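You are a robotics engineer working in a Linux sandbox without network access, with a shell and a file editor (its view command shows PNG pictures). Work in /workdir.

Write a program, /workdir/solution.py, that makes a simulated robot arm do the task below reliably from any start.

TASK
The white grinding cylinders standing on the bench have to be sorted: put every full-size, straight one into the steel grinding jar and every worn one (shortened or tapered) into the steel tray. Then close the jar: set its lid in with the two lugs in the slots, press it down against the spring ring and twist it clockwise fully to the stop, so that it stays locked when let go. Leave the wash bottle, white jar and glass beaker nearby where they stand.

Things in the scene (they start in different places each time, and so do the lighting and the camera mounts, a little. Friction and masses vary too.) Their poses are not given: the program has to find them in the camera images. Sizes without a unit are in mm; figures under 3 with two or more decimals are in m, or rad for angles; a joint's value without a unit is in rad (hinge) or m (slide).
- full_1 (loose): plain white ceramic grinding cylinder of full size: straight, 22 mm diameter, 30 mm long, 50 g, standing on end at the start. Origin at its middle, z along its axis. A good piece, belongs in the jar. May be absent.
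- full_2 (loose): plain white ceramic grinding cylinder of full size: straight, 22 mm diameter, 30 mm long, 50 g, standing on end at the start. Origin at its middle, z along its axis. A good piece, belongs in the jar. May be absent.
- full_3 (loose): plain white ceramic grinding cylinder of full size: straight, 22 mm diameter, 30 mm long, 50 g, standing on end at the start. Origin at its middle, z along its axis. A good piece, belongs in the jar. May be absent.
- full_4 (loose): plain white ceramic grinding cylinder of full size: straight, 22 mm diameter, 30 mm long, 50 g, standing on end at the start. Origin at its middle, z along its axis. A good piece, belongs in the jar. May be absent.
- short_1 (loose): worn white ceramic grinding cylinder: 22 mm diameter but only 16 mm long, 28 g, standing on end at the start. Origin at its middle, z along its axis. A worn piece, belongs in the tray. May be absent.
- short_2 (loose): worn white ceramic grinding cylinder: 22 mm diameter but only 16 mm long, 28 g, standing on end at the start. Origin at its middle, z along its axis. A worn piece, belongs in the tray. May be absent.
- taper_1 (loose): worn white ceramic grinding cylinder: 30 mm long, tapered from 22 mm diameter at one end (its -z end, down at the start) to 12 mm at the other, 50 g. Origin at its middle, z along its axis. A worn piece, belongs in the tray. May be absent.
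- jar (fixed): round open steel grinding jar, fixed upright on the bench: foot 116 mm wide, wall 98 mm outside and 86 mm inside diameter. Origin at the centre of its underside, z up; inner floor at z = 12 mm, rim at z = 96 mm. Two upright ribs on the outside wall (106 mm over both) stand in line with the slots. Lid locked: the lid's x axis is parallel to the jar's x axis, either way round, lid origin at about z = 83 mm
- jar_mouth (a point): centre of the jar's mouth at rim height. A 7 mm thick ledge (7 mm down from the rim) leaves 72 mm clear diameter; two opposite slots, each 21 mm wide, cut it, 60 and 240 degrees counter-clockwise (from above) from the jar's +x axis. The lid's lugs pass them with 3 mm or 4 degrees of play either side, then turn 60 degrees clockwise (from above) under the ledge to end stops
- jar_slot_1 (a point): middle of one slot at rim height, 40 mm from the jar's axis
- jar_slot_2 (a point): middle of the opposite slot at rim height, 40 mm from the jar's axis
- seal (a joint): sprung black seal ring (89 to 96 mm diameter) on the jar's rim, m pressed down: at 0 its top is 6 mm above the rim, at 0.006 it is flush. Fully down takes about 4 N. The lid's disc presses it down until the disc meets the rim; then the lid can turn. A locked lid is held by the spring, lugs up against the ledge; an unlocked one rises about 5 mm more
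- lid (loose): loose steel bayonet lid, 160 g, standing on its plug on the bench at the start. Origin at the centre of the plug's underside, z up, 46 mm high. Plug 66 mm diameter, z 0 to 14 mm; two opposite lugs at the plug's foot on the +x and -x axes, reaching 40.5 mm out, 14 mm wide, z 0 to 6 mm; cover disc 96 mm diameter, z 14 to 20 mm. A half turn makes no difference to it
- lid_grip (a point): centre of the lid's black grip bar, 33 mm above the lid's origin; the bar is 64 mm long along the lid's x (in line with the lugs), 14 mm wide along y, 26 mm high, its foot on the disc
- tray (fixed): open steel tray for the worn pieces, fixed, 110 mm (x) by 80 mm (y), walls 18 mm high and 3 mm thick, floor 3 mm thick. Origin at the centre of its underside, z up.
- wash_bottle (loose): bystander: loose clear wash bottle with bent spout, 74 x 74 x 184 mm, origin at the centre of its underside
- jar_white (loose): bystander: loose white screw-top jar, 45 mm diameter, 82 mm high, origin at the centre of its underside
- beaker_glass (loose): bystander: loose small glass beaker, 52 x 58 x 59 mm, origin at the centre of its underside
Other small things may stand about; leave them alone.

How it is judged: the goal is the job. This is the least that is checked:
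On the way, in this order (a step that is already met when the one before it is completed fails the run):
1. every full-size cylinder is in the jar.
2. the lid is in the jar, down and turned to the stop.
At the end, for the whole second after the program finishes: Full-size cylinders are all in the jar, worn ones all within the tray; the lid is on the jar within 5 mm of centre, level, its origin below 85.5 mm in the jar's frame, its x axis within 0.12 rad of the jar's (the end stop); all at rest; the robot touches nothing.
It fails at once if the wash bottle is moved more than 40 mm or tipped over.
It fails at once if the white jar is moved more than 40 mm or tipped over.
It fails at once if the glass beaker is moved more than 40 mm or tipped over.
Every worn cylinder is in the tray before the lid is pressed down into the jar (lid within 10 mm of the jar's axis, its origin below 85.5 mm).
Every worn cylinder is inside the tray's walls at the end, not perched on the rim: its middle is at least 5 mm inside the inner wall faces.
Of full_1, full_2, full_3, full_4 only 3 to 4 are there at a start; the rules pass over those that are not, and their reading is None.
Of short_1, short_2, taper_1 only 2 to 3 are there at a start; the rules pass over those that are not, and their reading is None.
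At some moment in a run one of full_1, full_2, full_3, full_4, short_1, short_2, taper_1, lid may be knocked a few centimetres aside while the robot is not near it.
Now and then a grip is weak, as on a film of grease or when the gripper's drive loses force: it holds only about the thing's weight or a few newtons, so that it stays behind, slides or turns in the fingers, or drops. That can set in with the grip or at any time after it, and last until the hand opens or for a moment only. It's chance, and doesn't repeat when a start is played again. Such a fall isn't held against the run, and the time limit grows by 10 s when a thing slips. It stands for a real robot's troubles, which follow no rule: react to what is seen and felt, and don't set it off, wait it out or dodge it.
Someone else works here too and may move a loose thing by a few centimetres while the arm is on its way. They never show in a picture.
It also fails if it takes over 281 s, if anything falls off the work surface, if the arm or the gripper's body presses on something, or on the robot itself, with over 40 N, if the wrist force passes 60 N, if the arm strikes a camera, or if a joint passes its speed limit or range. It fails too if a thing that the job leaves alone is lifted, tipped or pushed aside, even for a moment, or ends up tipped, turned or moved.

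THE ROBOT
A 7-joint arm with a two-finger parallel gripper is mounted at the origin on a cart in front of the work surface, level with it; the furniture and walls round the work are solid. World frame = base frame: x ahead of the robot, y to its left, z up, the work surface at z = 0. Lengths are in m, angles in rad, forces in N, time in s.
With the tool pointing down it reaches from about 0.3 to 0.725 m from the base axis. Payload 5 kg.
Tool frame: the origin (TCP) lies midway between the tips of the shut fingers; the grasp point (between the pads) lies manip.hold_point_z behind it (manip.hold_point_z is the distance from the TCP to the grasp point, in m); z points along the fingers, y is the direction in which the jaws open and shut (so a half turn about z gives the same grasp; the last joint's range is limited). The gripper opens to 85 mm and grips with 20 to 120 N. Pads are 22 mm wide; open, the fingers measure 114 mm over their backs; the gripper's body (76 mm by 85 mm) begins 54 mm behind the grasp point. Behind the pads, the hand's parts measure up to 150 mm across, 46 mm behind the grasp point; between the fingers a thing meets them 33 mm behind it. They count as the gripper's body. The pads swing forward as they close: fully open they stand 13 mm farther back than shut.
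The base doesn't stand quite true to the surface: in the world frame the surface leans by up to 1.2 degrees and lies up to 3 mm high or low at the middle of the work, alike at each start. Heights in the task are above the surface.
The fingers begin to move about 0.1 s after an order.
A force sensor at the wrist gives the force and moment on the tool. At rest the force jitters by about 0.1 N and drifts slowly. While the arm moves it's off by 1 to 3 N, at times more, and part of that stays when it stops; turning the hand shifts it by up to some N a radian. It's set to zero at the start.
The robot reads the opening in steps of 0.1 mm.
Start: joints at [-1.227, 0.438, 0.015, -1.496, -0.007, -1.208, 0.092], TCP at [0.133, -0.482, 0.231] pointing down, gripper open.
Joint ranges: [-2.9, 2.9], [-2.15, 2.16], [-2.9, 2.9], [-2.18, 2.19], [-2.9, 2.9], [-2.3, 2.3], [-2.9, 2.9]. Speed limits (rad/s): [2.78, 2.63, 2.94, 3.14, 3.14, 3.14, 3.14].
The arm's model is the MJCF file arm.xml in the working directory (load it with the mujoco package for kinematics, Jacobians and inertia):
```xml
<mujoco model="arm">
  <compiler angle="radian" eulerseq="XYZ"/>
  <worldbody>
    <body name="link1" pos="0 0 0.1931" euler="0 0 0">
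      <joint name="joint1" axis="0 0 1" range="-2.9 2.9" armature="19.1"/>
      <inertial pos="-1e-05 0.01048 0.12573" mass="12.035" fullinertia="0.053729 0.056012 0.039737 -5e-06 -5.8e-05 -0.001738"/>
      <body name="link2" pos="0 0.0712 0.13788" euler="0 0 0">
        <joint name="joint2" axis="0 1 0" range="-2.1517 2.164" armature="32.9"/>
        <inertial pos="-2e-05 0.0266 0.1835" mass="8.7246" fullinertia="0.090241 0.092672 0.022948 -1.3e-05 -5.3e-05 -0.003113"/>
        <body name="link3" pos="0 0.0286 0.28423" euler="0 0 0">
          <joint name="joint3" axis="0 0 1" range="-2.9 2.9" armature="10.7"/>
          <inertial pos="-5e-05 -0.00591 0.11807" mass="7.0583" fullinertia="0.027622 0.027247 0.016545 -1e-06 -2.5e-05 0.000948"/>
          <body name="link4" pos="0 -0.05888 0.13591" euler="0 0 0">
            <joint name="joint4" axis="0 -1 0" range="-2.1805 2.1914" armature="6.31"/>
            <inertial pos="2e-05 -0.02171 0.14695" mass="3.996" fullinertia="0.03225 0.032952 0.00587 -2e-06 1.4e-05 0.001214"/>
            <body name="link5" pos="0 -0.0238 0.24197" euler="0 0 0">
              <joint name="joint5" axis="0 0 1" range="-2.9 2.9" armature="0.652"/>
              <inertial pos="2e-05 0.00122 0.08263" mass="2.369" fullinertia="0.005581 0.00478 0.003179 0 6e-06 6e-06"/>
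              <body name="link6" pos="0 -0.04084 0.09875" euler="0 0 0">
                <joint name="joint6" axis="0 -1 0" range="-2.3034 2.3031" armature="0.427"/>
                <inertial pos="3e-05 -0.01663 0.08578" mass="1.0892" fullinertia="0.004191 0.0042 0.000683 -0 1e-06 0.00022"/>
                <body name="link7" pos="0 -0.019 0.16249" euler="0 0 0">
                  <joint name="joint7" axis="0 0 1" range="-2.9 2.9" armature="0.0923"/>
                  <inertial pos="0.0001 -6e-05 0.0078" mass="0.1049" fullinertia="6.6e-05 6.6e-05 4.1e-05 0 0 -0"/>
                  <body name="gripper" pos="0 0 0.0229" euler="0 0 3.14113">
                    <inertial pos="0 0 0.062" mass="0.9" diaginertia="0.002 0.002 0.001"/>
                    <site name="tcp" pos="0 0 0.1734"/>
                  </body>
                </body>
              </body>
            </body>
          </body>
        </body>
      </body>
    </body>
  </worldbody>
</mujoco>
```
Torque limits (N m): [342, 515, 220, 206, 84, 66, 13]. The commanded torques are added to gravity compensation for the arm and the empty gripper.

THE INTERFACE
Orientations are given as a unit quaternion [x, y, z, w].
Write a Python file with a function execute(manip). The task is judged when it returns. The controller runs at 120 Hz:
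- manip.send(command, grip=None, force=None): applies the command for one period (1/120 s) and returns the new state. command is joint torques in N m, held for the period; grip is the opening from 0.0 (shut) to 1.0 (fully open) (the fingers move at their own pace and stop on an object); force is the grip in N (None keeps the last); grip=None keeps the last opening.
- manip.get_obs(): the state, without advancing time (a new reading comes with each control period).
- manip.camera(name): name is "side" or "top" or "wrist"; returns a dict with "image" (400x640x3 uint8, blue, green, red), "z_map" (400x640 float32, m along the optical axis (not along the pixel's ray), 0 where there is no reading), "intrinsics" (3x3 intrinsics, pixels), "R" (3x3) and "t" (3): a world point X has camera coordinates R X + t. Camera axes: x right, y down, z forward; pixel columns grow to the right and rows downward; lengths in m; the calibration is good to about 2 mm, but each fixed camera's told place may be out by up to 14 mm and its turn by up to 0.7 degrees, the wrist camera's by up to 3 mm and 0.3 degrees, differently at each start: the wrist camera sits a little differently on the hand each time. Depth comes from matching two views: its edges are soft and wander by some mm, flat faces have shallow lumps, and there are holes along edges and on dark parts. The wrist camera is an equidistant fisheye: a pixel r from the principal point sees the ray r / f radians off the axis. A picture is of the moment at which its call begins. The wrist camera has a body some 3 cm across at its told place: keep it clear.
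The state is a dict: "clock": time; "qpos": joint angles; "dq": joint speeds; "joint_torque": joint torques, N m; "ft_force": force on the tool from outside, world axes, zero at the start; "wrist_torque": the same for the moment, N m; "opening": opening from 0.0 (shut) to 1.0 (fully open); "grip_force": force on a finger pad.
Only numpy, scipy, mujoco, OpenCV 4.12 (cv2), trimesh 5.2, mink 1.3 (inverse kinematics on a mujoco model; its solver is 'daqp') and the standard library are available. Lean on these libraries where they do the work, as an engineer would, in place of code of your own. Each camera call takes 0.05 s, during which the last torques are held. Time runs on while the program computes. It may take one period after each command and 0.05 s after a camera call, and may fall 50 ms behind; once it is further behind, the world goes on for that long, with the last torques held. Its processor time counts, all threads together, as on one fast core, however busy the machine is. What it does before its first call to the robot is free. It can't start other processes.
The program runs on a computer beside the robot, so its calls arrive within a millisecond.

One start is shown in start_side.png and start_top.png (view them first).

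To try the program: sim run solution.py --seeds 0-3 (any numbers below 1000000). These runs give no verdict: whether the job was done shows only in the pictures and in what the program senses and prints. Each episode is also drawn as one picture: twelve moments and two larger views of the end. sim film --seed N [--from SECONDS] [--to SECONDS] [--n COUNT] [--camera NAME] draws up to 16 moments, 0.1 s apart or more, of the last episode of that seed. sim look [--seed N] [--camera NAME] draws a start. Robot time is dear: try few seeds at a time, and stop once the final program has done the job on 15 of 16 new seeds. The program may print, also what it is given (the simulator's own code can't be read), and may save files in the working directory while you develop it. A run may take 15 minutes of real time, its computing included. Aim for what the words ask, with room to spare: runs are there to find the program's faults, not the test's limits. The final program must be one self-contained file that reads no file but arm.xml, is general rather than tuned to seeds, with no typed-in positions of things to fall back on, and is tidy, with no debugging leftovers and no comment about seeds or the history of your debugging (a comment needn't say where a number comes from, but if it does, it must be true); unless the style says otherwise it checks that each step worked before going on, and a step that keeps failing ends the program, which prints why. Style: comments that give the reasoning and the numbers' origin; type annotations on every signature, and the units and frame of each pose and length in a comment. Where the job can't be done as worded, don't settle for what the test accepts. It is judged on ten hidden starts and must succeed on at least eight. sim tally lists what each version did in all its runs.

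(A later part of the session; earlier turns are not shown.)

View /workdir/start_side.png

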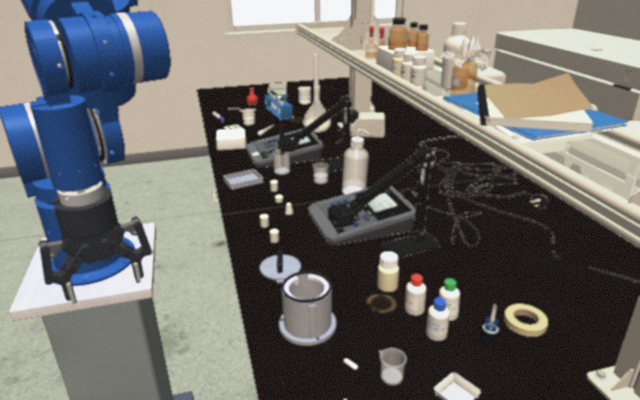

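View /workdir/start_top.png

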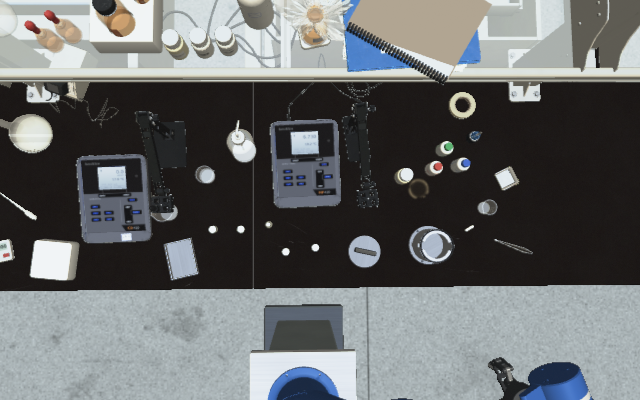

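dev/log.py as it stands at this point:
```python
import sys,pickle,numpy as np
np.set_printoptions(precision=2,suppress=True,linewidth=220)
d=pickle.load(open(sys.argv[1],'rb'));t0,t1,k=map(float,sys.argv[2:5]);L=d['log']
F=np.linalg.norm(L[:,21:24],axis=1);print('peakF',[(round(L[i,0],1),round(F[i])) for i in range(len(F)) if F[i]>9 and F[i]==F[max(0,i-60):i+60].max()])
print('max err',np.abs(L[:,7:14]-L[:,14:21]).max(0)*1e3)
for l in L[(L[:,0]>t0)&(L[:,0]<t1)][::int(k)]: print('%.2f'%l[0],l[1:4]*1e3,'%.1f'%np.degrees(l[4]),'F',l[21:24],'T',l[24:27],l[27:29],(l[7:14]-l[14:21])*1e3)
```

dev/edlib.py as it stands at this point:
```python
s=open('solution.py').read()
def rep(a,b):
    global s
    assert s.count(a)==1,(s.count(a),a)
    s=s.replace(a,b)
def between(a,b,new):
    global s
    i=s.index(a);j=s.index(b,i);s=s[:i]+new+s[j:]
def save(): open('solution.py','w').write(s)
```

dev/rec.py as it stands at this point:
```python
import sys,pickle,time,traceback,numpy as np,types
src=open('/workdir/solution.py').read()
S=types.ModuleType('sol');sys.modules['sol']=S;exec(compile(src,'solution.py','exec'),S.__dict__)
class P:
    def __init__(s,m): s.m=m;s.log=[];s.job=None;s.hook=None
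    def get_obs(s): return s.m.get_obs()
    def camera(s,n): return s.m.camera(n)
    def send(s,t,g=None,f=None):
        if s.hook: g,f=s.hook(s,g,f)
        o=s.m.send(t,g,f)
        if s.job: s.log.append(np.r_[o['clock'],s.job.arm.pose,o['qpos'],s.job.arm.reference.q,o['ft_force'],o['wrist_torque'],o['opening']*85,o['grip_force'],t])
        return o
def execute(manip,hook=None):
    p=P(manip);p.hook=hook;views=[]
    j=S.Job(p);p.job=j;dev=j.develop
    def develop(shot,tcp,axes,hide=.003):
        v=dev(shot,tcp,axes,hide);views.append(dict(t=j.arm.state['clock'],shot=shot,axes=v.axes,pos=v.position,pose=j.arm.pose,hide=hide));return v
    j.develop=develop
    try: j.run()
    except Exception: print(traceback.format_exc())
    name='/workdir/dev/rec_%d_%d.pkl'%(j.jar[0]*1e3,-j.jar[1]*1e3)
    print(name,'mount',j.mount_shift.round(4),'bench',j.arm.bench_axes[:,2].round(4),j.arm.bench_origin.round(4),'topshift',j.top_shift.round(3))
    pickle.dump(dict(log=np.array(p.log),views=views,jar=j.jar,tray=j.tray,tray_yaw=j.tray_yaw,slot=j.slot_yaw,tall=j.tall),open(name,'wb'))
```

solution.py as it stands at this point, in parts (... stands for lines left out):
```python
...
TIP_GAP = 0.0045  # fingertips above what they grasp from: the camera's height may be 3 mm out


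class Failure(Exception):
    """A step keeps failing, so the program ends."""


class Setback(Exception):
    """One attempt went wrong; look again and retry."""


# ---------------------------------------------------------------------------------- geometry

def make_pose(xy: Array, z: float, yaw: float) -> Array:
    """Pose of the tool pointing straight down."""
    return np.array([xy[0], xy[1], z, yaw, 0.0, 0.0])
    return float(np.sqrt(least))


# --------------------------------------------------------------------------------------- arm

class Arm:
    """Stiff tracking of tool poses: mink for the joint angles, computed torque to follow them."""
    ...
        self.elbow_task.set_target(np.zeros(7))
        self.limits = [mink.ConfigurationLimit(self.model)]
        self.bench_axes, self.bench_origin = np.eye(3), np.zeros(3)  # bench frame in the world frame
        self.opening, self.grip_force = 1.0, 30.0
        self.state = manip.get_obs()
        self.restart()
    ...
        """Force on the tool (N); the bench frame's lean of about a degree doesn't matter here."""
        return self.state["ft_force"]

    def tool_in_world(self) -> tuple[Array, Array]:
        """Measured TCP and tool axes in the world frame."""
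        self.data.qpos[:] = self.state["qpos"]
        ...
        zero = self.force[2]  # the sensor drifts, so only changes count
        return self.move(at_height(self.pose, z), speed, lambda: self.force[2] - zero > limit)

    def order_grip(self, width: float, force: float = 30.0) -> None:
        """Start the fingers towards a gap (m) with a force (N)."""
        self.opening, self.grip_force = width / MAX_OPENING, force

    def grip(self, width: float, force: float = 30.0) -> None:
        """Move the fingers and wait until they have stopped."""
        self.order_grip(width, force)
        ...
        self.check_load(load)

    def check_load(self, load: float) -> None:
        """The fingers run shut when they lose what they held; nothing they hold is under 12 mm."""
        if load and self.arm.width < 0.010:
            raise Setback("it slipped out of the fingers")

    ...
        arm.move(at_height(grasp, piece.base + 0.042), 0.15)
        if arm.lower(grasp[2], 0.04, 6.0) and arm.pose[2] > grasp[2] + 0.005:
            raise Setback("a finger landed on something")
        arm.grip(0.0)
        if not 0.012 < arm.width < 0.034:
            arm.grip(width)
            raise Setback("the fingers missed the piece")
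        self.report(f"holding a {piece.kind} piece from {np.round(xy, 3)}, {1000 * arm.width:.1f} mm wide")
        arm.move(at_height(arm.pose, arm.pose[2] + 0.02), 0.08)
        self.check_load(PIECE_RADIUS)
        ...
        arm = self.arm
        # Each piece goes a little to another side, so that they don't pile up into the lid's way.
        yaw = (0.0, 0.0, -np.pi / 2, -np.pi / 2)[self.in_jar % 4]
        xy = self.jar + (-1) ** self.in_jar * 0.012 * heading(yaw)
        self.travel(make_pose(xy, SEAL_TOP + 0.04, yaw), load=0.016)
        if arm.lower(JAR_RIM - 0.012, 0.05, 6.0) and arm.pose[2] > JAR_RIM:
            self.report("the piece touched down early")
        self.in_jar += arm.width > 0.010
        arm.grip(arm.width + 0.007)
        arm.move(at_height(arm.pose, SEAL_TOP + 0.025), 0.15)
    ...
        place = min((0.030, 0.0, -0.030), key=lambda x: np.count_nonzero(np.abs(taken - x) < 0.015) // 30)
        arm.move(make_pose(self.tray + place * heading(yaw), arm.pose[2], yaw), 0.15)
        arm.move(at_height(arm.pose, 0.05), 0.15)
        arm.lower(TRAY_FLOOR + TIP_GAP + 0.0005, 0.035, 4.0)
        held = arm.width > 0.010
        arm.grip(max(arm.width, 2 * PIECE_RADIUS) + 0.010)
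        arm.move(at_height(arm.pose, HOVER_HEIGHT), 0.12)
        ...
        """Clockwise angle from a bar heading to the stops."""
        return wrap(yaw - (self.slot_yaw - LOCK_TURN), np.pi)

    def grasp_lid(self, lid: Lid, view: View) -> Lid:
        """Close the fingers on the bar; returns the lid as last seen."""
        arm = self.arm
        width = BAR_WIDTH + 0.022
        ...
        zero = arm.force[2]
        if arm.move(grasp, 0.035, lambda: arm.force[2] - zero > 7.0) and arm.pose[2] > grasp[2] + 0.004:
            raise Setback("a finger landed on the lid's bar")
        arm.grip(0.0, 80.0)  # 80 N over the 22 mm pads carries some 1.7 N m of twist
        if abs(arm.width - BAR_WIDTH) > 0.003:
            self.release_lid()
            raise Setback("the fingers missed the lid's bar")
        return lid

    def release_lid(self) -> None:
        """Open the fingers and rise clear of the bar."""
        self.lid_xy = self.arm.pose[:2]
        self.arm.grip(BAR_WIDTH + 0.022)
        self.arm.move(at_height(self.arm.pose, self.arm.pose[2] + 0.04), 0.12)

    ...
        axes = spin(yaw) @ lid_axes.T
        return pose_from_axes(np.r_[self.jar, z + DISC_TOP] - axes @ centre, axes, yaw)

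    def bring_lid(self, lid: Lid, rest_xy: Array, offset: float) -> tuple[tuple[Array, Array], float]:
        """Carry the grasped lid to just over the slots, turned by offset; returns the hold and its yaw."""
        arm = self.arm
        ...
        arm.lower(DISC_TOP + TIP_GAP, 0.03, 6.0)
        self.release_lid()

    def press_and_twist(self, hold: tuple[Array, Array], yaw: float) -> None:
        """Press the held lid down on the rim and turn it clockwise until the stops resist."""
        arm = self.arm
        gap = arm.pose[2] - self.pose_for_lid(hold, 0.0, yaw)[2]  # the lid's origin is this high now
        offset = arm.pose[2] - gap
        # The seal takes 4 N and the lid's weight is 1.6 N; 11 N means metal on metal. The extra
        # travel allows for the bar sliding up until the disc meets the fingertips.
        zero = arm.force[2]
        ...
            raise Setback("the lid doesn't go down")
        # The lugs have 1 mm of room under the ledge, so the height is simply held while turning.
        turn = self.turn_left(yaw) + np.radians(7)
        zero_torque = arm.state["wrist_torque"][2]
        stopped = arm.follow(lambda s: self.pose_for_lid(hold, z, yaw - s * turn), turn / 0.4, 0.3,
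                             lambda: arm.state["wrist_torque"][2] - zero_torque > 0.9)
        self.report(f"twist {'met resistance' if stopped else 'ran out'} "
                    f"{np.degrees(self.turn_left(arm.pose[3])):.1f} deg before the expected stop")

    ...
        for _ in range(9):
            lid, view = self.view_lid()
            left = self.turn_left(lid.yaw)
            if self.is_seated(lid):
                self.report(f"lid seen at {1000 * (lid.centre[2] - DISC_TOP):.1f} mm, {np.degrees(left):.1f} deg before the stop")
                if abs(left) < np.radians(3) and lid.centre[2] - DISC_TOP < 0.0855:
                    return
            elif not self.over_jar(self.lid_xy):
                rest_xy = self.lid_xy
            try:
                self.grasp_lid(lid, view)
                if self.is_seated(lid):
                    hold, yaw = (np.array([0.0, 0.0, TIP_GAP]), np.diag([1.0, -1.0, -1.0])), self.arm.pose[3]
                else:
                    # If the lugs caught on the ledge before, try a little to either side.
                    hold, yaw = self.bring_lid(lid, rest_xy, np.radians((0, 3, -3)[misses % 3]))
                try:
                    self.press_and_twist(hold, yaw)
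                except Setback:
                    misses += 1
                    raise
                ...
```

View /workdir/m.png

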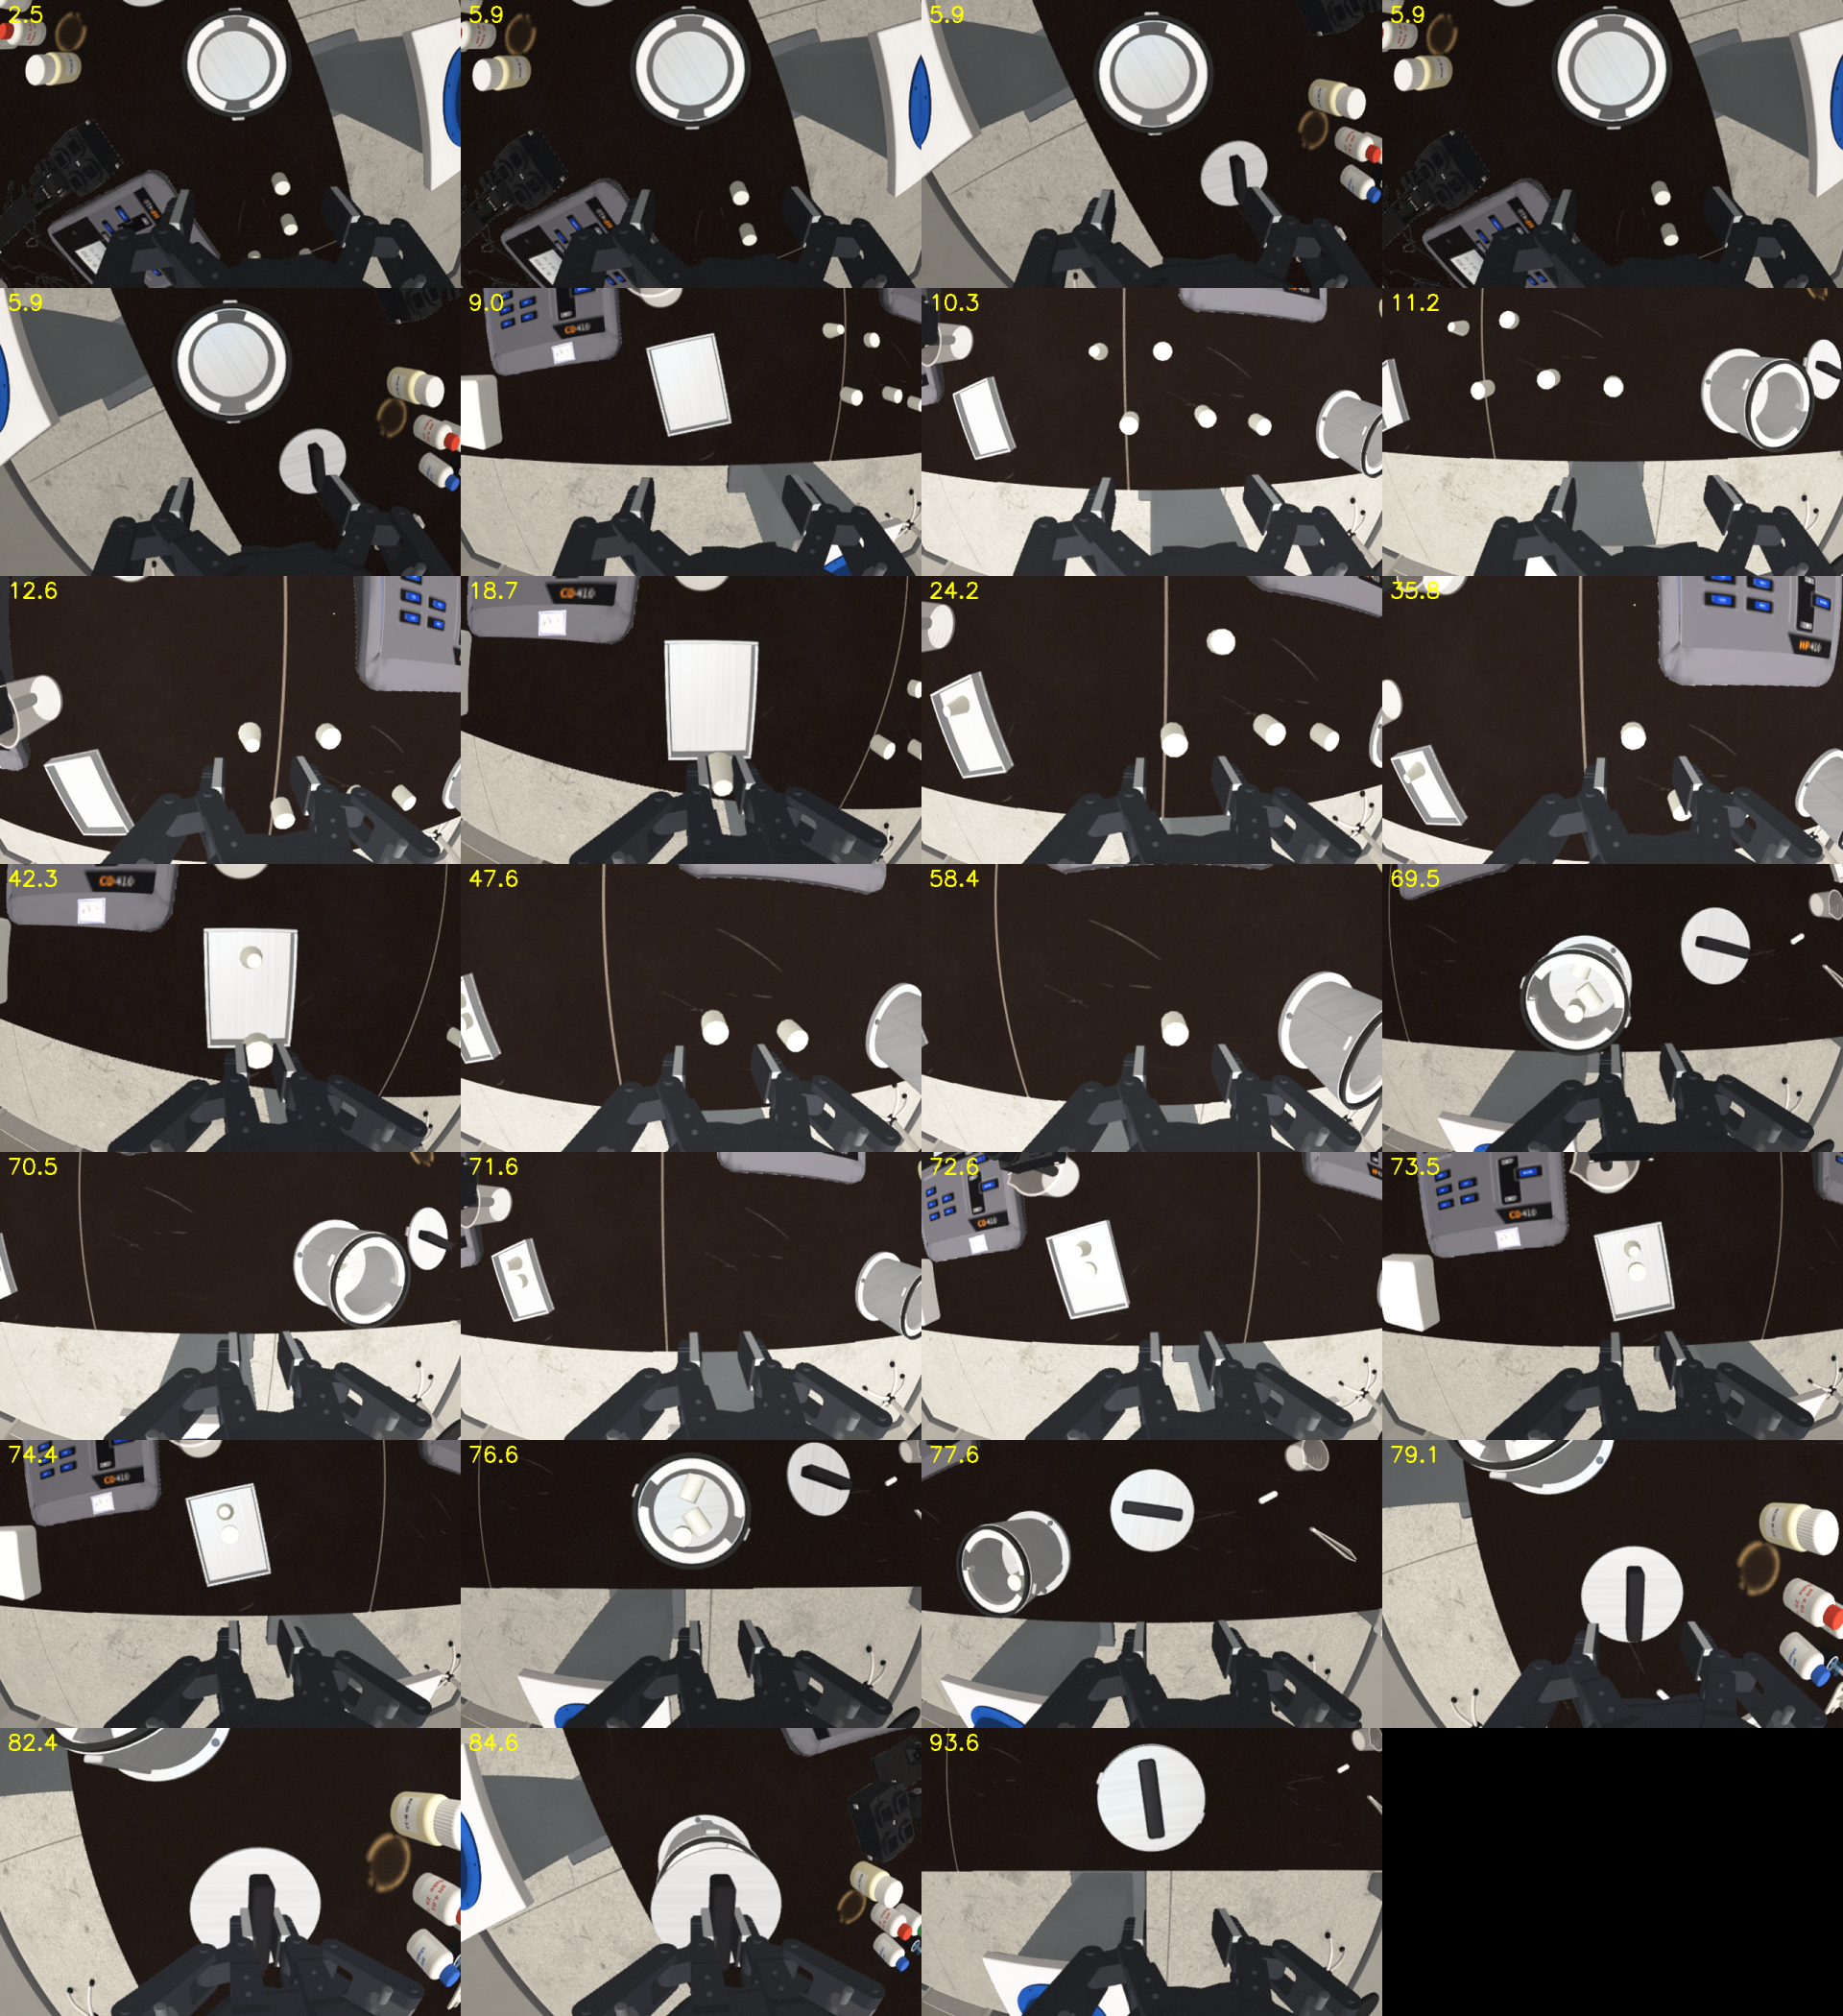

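```bash
cd /workdir; python dev/log.py dev/rec_442_198.pkl 44.7 45.2 4 | cut -c1-110; python dev/log.py dev/rec_442_198.pkl 81.1 81.8 4| cut -c1-110; cat > dev/ed3.py <<'E'
from edlib import *
between('''    def grip(self, width''','''

# ----------------------------------------------------''','''    def grip(self, width: float, force: float = GENTLE_GRIP) -> None:
        """Move the fingers and wait until they have stopped."""
        self.order_grip(width, force)
        zero = self.force[2]
        widths = []
        for tick in range(round(2.0 / DT)):
            # Closing pads swing forward and press the thing on its support, so the hand gives way upwards.
            rise = np.clip(0.002 * (self.force[2] - zero - 3.0), 0.0, 0.015) * DT
            self.step(at_height(self.pose, self.pose[2] + rise))
            widths.append(self.width)
            if tick * DT > 0.35 and abs(widths[-1] - widths[-15]) < 0.00025:  # they start after 0.1 s
                break
        self.rest()
''')
rep("def order_grip(self, width: float, force: float = 30.0)","def order_grip(self, width: float, force: float = GENTLE_GRIP)")
rep("self.opening, self.grip_force = 1.0, 30.0","self.opening, self.grip_force = 1.0, GENTLE_GRIP")
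rep('''

class Failure(''','''GENTLE_GRIP = 25.0  # N: fifty times a piece's weight
FIRM_GRIP = 80.0  # N: over the 22 mm pads this carries some 1.7 N m of twist on the lid's bar


class Failure(''')
rep('''    def tool_in_world(''','''    @property
    def holding(self) -> bool:
        """Whether closed fingers have something between them; the thinnest thing, the bar, reads 12 mm."""
        return self.width > 0.008

    def tool_in_world(''')
rep('''        """The fingers run shut when they lose what they held; nothing they hold is under 12 mm."""
        if load and self.arm.width < 0.010:''','''        """The fingers run shut when they lose what they held."""
        if load and not self.arm.holding:''')
rep("self.in_jar += arm.width > 0.010","self.in_jar += arm.holding")
rep("held = arm.width > 0.010","held = arm.holding")
rep("* 0.012 * heading(yaw)","* 0.009 * heading(yaw)")
rep('''        arm.lower(TRAY_FLOOR + TIP_GAP + 0.0005, 0.035, 4.0)
''','''        if not arm.lower(TRAY_FLOOR + TIP_GAP + 0.005, 0.04, 4.0):
            arm.lower(TRAY_FLOOR + TIP_GAP, 0.008, 3.0)
''')
rep('''        arm.grip(0.0, 80.0)  # 80 N over the 22 mm pads carries some 1.7 N m of twist
        if abs(arm.width - BAR_WIDTH) > 0.003:
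            self.release_lid()
            raise Setback("the fingers missed the lid's bar")
        return lid
''','''        arm.grip(0.0)
        if abs(arm.width - BAR_WIDTH) > 0.004:
            self.release_lid()
            raise Setback("the fingers missed the lid's bar")
''')
rep('''view: View) -> Lid:
        """Close the fingers on the bar; returns the lid as last seen."""''','''view: View) -> None:
        """Close the fingers gently on the bar."""''')
rep("self.arm.grip(BAR_WIDTH + 0.022)","self.arm.grip(min(max(self.arm.width, BAR_WIDTH) + 0.022, MAX_OPENING))")
between("    def bring_lid(","    def press_and_twist",'''    def bring_lid(self, rest_xy: Array, offset: float) -> tuple[tuple[Array, Array], float]:
        """Carry the grasped lid to just over the slots, turned by offset; returns the hold and its yaw.

        A lid that slides in the fingers is stood on the bench at rest_xy, to be grasped afresh.
        """
        arm = self.arm
        arm.order_grip(0.0, FIRM_GRIP)
        arm.move(at_height(arm.pose, arm.pose[2] + 0.02), 0.08)
        try:
            hold = self.lid_in_hand()
            yaw = min(usable_yaws(self.jar, self.slot_yaw + offset, np.pi, LOCK_TURN + 0.2),
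                      key=lambda y: abs(y - arm.pose[3]))
            self.travel(self.pose_for_lid(hold, SEAL_TOP + 0.01, yaw), load=DISC_RADIUS)
            hold = self.lid_in_hand()
        except Setback:
            if arm.holding:
                if np.linalg.norm(arm.pose[:2] - rest_xy) > 0.02:
                    high = arm.pose[2] + 0.02  # it hangs lower than it did
                    self.travel(make_pose(rest_xy, high, arm.pose[3]), load=DISC_RADIUS)
                arm.lower(DISC_TOP + TIP_GAP, 0.03, 5.0)
            raise
        arm.move(self.pose_for_lid(hold, SEAL_TOP, yaw), 0.08)
        return hold, yaw

''')
between('''        gap = arm.pose[2] - self''','''        # The seal takes 4 N''','''        arm.order_grip(0.0, FIRM_GRIP)
        offset = self.pose_for_lid(hold, 0.0, yaw)[2]  # of the TCP above the lid's origin
''')
rep('''        zero_torque = arm.state["wrist_torque"][2]
        stopped = arm.follow(lambda s: self.pose_for_lid(hold, z, yaw - s * turn), turn / 0.4, 0.3,
                             lambda: arm.state["wrist_torque"][2] - zero_torque > 0.9)
''','''        zero_torque, width = arm.state["wrist_torque"][2], arm.width
        # Sliding on the rim takes about 0.2 N m. A bar that turns in the fingers prises them apart.
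        stopped = arm.follow(lambda s: self.pose_for_lid(hold, z, yaw - s * turn), turn / 0.35, 0.3,
                             lambda: arm.state["wrist_torque"][2] - zero_torque > 0.9 or arm.width > width + 0.004)
''')
between('''                if self.is_seated(lid):
                    hold, yaw''','''                finally:''','''                try:
                    if self.is_seated(lid):
                        hold, yaw = (np.array([0.0, 0.0, TIP_GAP]), np.diag([1.0, -1.0, -1.0])), self.arm.pose[3]
                    else:
                        # A lid left on the jar has caught on the ledge: try a little to either side.
                        misses += self.over_jar(lid.centre[:2])
                        hold, yaw = self.bring_lid(rest_xy, np.radians((0, 0, 3, -3)[misses % 4]))
                    self.press_and_twist(hold, yaw)
''')
save()
E
python dev/ed3.py; time sim run dev/rec.py --seeds 1-4
```

```text
peakF [(np.float64(15.6), 9), (np.float64(27.3), 17), (np.float64(38.8), 16), (np.float64(44.9), 22), (np.floa
max err [0.52 0.5  0.28 0.69 1.52 1.82 2.54]
44.71 [452.3  368.8   20.25] 12.0 F [-3.16 -2.09 -0.49] T [-0.07  0.11  0.04] [18.6  29.31] [ 0.03  0.01 -0.03
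44.74 [452.3  368.8   19.08] 12.0 F [-3.54 -2.14 -0.77] T [-0.06  0.12  0.03] [18.6  29.31] [ 0.02  0.01 -0.03
44.77 [452.3  368.8   17.92] 12.0 F [-3.45 -1.89 -0.5 ] T [-0.06  0.12  0.05] [18.6  29.31] [ 0.01  0.01 -0.03
44.81 [452.3  368.8   16.75] 12.0 F [-3.15 -1.81 -0.38] T [-0.07  0.12  0.03] [18.6  29.31] [ 0.    0.   -0.03
44.84 [452.3  368.8   15.58] 12.0 F [-3.35 -1.64 -0.52] T [-0.08  0.1   0.02] [18.6  29.31] [-0.   -0.   -0.03
44.88 [452.38 368.72  15.03] 12.0 F [-3.37 -1.09 17.31] T [0.13 0.15 0.04] [18.6 31.5] [-0.01  0.38 -0.01  0.0
44.91 [452.38 368.72  15.03] 12.0 F [-3.76 -1.74 13.98] T [-0.02  0.22  0.03] [18.6  31.41] [ 0.01  0.3  -0.02
44.94 [452.38 368.72  15.03] 12.0 F [-3.85 -1.8  12.97] T [-0.02  0.22  0.03] [18.6 31.4] [ 0.01  0.29 -0.02  
44.98 [452.38 368.72  15.03] 12.0 F [-3.84 -1.73 13.03] T [0.01 0.24 0.03] [18.6 31.4] [ 0.01  0.29 -0.03  0.0
45.01 [452.38 368.72  15.03] 12.0 F [-3.89 -1.79 13.07] T [0.01 0.23 0.04] [18.6 31.4] [ 0.01  0.3  -0.03  0.0
45.04 [452.38 368.71  14.88] 12.0 F [-3.83 -1.75 12.95] T [0.01 0.24 0.04] [18.6 31.4] [ 0.  0. -0.  0.  0.  0
45.08 [452.38 368.71  14.88] 12.0 F [-3.83 -1.82 13.13] T [-0.    0.24  0.03] [18.6 31.4] [ 0.01  0.   -0.01  
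45.11 [452.38 368.71  14.88] 12.0 F [-3.89 -1.72 13.02] T [-0.    0.24  0.03] [18.6 31.4] [ 0.01  0.   -0.01  
45.14 [452.38 368.71  14.88] 12.0 F [-2.91 -1.69  3.67] T [0.   0.02 0.03] [21.07  3.05] [ 0.    0.09  0.01 -0
45.17 [452.38 368.71  14.88] 12.0 F [-3.14 -2.02  0.27] T [-0.05  0.09  0.02] [25.69  0.  ] [ 0.    0.1   0.01
peakF [(np.float64(15.6), 9), (np.float64(27.3), 17), (np.float64(38.8), 16), (np.float64(44.9), 22), (np.floa
max err [0.52 0.5  0.28 0.69 1.52 1.82 2.54]
81.11 [ 492.48 -362.16   24.36] 81.1 F [-2.28 -4.88  0.22] T [-0.18  0.1   0.05] [36.01  0.  ] [ 0.   -0.1  -0
81.14 [ 492.48 -362.16   24.36] 81.1 F [-2.29 -4.94  0.07] T [-0.17  0.08  0.05] [36.01  0.  ] [ 0.   -0.1  -0
81.17 [ 492.48 -362.16   24.36] 81.1 F [-2.39 -4.95  0.2 ] T [-0.16  0.08  0.06] [36.01  0.  ] [ 0.   -0.1  -0
81.21 [ 492.48 -362.16   24.36] 81.1 F [-2.27 -4.89  0.2 ] T [-0.16  0.08  0.06] [36.01  0.  ] [ 0.   -0.11 -0
81.24 [ 492.48 -362.16   24.36] 81.1 F [-2.16 -4.93  0.12] T [-0.17  0.1   0.06] [33.54  0.  ] [ 0.   -0.1  -0
81.28 [ 492.48 -362.16   24.36] 81.1 F [-2.37 -4.88 -0.06] T [-0.17  0.09  0.05] [28.92  0.  ] [ 0.   -0.11 -0
81.31 [ 492.48 -362.16   24.36] 81.1 F [-2.25 -4.94  0.01] T [-0.17  0.09  0.05] [23.97  0.  ] [ 0.   -0.1  -0
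81.34 [ 492.48 -362.16   24.36] 81.1 F [-2.28 -4.96  0.09] T [-0.16  0.09  0.05] [19.03  0.  ] [ 0.   -0.11 -0
81.38 [ 492.48 -362.16   24.36] 81.1 F [-2.33 -4.8   0.39] T [-0.18  0.01  0.06] [14.08  0.4 ] [ 0.   -0.1  -0
81.41 [ 492.48 -362.16   24.36] 81.1 F [-2.2  -3.18 33.75] T [0.23 0.07 0.05] [12.15 82.77] [ 0.   -0.27 -0.09
81.44 [ 492.48 -362.16   24.36] 81.1 F [-2.65 -3.65 27.85] T [0.11 0.17 0.05] [12.15 81.93] [ 0.01 -0.3  -0.09
81.47 [ 492.48 -362.16   24.36] 81.1 F [-2.65 -3.83 26.76] T [0.08 0.17 0.04] [12.15 81.89] [ 0.01 -0.3  -0.09
81.51 [ 492.48 -362.16   24.36] 81.1 F [-2.51 -3.75 26.79] T [0.09 0.16 0.05] [12.15 81.89] [ 0.01 -0.3  -0.09
81.54 [ 492.48 -362.16   24.36] 81.1 F [-2.55 -3.7  26.8 ] T [0.09 0.15 0.06] [12.15 81.89] [ 0.01 -0.3  -0.09
81.58 [ 492.48 -362.16   24.45] 81.1 F [-2.49 -3.93 26.31] T [0.08 0.15 0.05] [12.15 81.88] [ 0.01 -0.18 -0.09
81.61 [ 492.48 -362.16   24.77] 81.1 F [-1.93 -5.87  2.01] T [-0.3   0.05  0.06] [12.15 78.57] [-0.02  0.07 -0
81.64 [ 492.48 -362.16   25.44] 81.1 F [-2.39 -4.91 -1.39] T [-0.16  0.05  0.05] [12.15 78.04] [ 0.02  0.23 -0
81.67 [ 492.48 -362.16   26.54] 81.1 F [-2.99 -4.89 -1.83] T [-0.16  0.12  0.06] [12.15 78.04] [ 0.01  0.28 -0
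81.71 [ 492.48 -362.16   28.1 ] 81.1 F [-2.1  -4.55 -1.65] T [-0.17  0.07  0.05] [12.15 78.04] [ 0.03  0.23 -0
81.74 [ 492.48 -362.16   30.1 ] 81.1 F [-2.27 -4.55 -1.16] T [-0.16  0.07  0.04] [12.15 78.04] [ 0.05  0.17 -0
81.78 [ 492.48 -362.16   32.45] 81.1 F [-2.2  -4.49 -0.98] T [-0.17  0.08  0.04] [12.15 78.05] [ 0.07  0.12 -0
seed 1: stopped at 172.56 s: the program stopped with an error, or used up its computing time (172.56 s, 0.95 s of it while the program computed)
  peaks (forces smoothed over 0.04 s; joint_speed as a share of its limit): {'wrist_N': 22.38, 'joint_speed': 0.6}; upsets: ['short_1 knocked at 44.9 s']
  printed:
    Traceback (most recent call last):
      File "/workdir/dev/rec.py", line 23, in execute
        pickle.dump(dict(log=np.array(p.log),views=views,jar=j.jar,tray=j.tray,tray_yaw=j.tray_yaw,slot=j.slot_yaw,tall=j.tall),open(name,'wb'))
        ~~~~~~~~~~~^^^^^^^^^^^^^^^^^^^^^^^^^^^^^^^^^^^^^^^^^^^^^^^^^^^^^^^^^^^^^^^^^^^^^^^^^^^^^^^^^^^^^^^^^^^^^^^^^^^^^^^^^^^^^^^^^^^^^^^^^^^^^
    OSError: [Errno 27] File too large
       5.4 s  jar at [ 0.4725 -0.3745], slots at 38.8 deg
       8.3 s  tray at [0.412 0.368], heading 174 deg
      11.4 s  found: short, taper, full, short, full, full, full
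      16.1 s  holding a full piece from [0.46  0.227], 21.0 mm wide
      29.9 s  holding a short piece from [0.53  0.259], 20.3 mm wide
      42.0 s  holding a full piece from [0.537 0.182], 21.0 mm wide
      55.3 s  holding a taper piece from [0.451 0.14 ], 17.4 mm wide
      68.6 s  holding a short piece from [0.502 0.156], 20.4 mm wide
      80.6 s  holding a full piece from [0.454 0.05 ], 21.0 mm wide
      92.8 s  holding a full piece from [ 0.461 -0.033], 21.0 mm wide
     110.0 s  3 pieces in the tray; 4 let go in the jar, which holds the volume of 4.4
     115.8 s  setback: the hand met something unexpected
     122.8 s  setback: the hand met something unexpected
     129.8 s  setback: the hand met something unexpected
     136.8 s  setback: the hand met something unexpected
     143.8 s  setback: the hand met something unexpected
     150.8 s  setback: the hand met something unexpected
     157.8 s  setback: the hand met something unexpected
     164.9 s  setback: the hand met something unexpected
     171.9 s  setback: the hand met something unexpected
    Traceback (most recent call last):
      File "/workdir/dev/rec.py", line 19, in execute
        try: j.run()
             ~~~~~^^
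      File "solution.py", line 1174, in run
        self.close_jar()
        ~~~~~~~~~~~~~~^^
      File "solution.py", line 1167, in close_jar
        raise Failure("the lid won't lock")
    sol.Failure: the lid won't lock
    
    /workdir/dev/rec_472_374.pkl mount [0.0019 0.0014 0.    ] bench [-4.0e-04 -6.5e-03  1.0e+00] [-0.     -0.      0.0032] topshift [ 0.008 -0.02 ]
seed 2: stopped at 164.04 s: the program stopped with an error, or used up its computing time (164.04 s, 0.97 s of it while the program computed)
  peaks (forces smoothed over 0.04 s; joint_speed as a share of its limit): {'wrist_N': 18.28, 'joint_speed': 0.56}; upsets: ['full_1 was moved 19 mm at 8.4 s', 'taper_1 knocked at 58.7 s']
  printed:
    Traceback (most recent call last):
      File "/workdir/dev/rec.py", line 23, in execute
        pickle.dump(dict(log=np.array(p.log),views=views,jar=j.jar,tray=j.tray,tray_yaw=j.tray_yaw,slot=j.slot_yaw,tall=j.tall),open(name,'wb'))
        ~~~~~~~~~~~^^^^^^^^^^^^^^^^^^^^^^^^^^^^^^^^^^^^^^^^^^^^^^^^^^^^^^^^^^^^^^^^^^^^^^^^^^^^^^^^^^^^^^^^^^^^^^^^^^^^^^^^^^^^^^^^^^^^^^^^^^^^^
    OSError: [Errno 27] File too large
       6.1 s  jar at [ 0.4292 -0.1975], slots at -85.7 deg
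       9.1 s  tray at [0.439 0.364], heading 177 deg
      11.2 s  found: short, taper, short, full, full, full, full, taper
      15.5 s  holding a short piece from [0.462 0.224], 20.4 mm wide
      27.2 s  holding a full piece from [0.549 0.259], 21.0 mm wide
      39.6 s  holding a short piece from [0.535 0.183], 20.4 mm wide
      50.7 s  holding a taper piece from [0.456 0.148], 17.5 mm wide
      62.5 s  holding a full piece from [0.522 0.094], 21.0 mm wide
      73.8 s  holding a full piece from [0.459 0.054], 21.0 mm wide
      81.9 s  setback: the taper piece is no longer at [0.601 0.076]
      86.2 s  holding a full piece from [ 0.459 -0.031], 21.0 mm wide
     102.3 s  3 pieces in the tray; 4 let go in the jar, which holds the volume of 4.2
     108.0 s  setback: the hand met something unexpected
     114.9 s  setback: the hand met something unexpected
     121.8 s  setback: the hand met something unexpected
     128.8 s  setback: the hand met something unexpected
     135.7 s  setback: the hand met something unexpected
     142.6 s  setback: the hand met something unexpected
     149.5 s  setback: the hand met something unexpected
     156.4 s  setback: the hand met something unexpected
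     163.3 s  setback: the hand met something unexpected
    Traceback (most recent call last):
      File "/workdir/dev/rec.py", line 19, in execute
        try: j.run()
             ~~~~~^^
      File "solution.py", line 1174, in run
        self.close_jar()
        ~~~~~~~~~~~~~~^^
      File "solution.py", line 1167, in close_jar
        raise Failure("the lid won't lock")
    sol.Failure: the lid won't lock
    
    /workdir/dev/rec_429_197.pkl mount [ 0.0031 -0.0008  0.    ] bench [-3.0e-04 -6.8e-03  1.0e+00] [-0.     -0.      0.0029] topshift [-0.009 -0.002]
seed 3: stopped at 177.79 s: the program stopped with an error, or used up its computing time (177.79 s, 0.62 s of it while the program computed)
  peaks (forces smoothed over 0.04 s; joint_speed as a share of its limit): {'wrist_N': 29.47, 'joint_speed': 0.55}; upsets: ['full_1 was moved 25 mm at 6.9 s', 'lid knocked at 34.5 s']
  printed:
    Traceback (most recent call last):
      File "/workdir/dev/rec.py", line 23, in execute
        pickle.dump(dict(log=np.array(p.log),views=views,jar=j.jar,tray=j.tray,tray_yaw=j.tray_yaw,slot=j.slot_yaw,tall=j.tall),open(name,'wb'))
        ~~~~~~~~~~~^^^^^^^^^^^^^^^^^^^^^^^^^^^^^^^^^^^^^^^^^^^^^^^^^^^^^^^^^^^^^^^^^^^^^^^^^^^^^^^^^^^^^^^^^^^^^^^^^^^^^^^^^^^^^^^^^^^^^^^^^^^^^
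    OSError: [Errno 27] File too large
       5.5 s  jar at [ 0.4638 -0.3741], slots at 88.6 deg
       9.1 s  tray at [0.417 0.358], heading 177 deg
      11.2 s  found: short, full, short, taper, full, full
      15.7 s  holding a short piece from [0.456 0.223], 20.2 mm wide
      17.0 s  setback: it slipped out of the fingers
      21.0 s  holding a short piece from [0.535 0.264], 20.2 mm wide
      33.1 s  holding a full piece from [0.54  0.174], 20.9 mm wide
      46.3 s  holding a full piece from [0.465 0.136], 20.9 mm wide
      59.1 s  holding a taper piece from [0.459 0.058], 16.7 mm wide
      72.2 s  holding a full piece from [ 0.445 -0.004], 21.0 mm wide
      91.0 s  holding a short piece from [0.456 0.228], 20.2 mm wide
     110.0 s  3 pieces in the tray; 3 let go in the jar, which holds the volume of 3.2
     116.2 s  setback: the hand met something unexpected
     123.8 s  setback: the hand met something unexpected
     131.4 s  setback: the hand met something unexpected
     139.0 s  setback: the hand met something unexpected
     146.6 s  setback: the hand met something unexpected
     154.2 s  setback: the hand met something unexpected
     161.8 s  setback: the hand met something unexpected
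     169.5 s  setback: the hand met something unexpected
     177.1 s  setback: the hand met something unexpected
    Traceback (most recent call last):
      File "/workdir/dev/rec.py", line 19, in execute
        try: j.run()
             ~~~~~^^
      File "solution.py", line 1174, in run
        self.close_jar()
        ~~~~~~~~~~~~~~^^
      File "solution.py", line 1167, in close_jar
        raise Failure("the lid won't lock")
    sol.Failure: the lid won't lock
    
    /workdir/dev/rec_463_374.pkl mount [ 0.0005 -0.0009  0.    ] bench [-4.0e-04 -6.7e-03  1.0e+00] [-0.     -0.      0.0053] topshift [-0.001  0.01 ]
seed 4: stopped at 157.32 s: the program stopped with an error, or used up its computing time (157.32 s, 0.45 s of it while the program computed)
  peaks (forces smoothed over 0.04 s; joint_speed as a share of its limit): {'wrist_N': 15.59, 'joint_speed': 0.56}
  printed:
    Traceback (most recent call last):
      File "/workdir/dev/rec.py", line 23, in execute
        pickle.dump(dict(log=np.array(p.log),views=views,jar=j.jar,tray=j.tray,tray_yaw=j.tray_yaw,slot=j.slot_yaw,tall=j.tall),open(name,'wb'))
        ~~~~~~~~~~~^^^^^^^^^^^^^^^^^^^^^^^^^^^^^^^^^^^^^^^^^^^^^^^^^^^^^^^^^^^^^^^^^^^^^^^^^^^^^^^^^^^^^^^^^^^^^^^^^^^^^^^^^^^^^^^^^^^^^^^^^^^^^
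    OSError: [Errno 27] File too large
       5.7 s  jar at [ 0.453  -0.1922], slots at -89.7 deg
       8.1 s  tray at [0.434 0.372], heading 177 deg
      10.3 s  found: short, short, full, full, full, taper
      14.7 s  holding a short piece from [0.455 0.224], 20.5 mm wide
      26.4 s  holding a full piece from [0.534 0.259], 21.1 mm wide
      38.8 s  holding a full piece from [0.532 0.175], 21.1 mm wide
      50.0 s  holding a short piece from [0.464 0.142], 20.5 mm wide
      62.5 s  holding a full piece from [0.465 0.049], 21.1 mm wide
      73.8 s  holding a full piece from [ 0.462 -0.021], 21.1 mm wide
      88.8 s  2 pieces in the tray; 4 let go in the jar, which holds the volume of 4.1
      94.9 s  setback: the hand met something unexpected
     102.6 s  setback: the hand met something unexpected
     110.3 s  setback: the hand met something unexpected
     118.0 s  setback: the hand met something unexpected
     125.7 s  setback: the hand met something unexpected
     133.4 s  setback: the hand met something unexpected
     141.2 s  setback: the hand met something unexpected
     148.9 s  setback: the hand met something unexpected
     156.6 s  setback: the hand met something unexpected
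    Traceback (most recent call last):
      File "/workdir/dev/rec.py", line 19, in execute
        try: j.run()
             ~~~~~^^
      File "solution.py", line 1174, in run
        self.close_jar()
        ~~~~~~~~~~~~~~^^
      File "solution.py", line 1167, in close_jar
        raise Failure("the lid won't lock")
    sol.Failure: the lid won't lock
    
    /workdir/dev/rec_453_192.pkl mount [ 0.0003 -0.0004  0.    ] bench [-2.0e-04 -6.6e-03  1.0e+00] [-0.     -0.      0.0011] topshift [ 0.009 -0.012]
seed 1 drawn, picture: /workdir/pics/film_8_1.png
seed 2 drawn, picture: /workdir/pics/film_8_2.png
seed 3 drawn, picture: /workdir/pics/film_8_3.png
seed 4 drawn, picture: /workdir/pics/film_8_4.png
4 run

real	5m47.939s
user	0m0.031s
sys	0m0.020s
```

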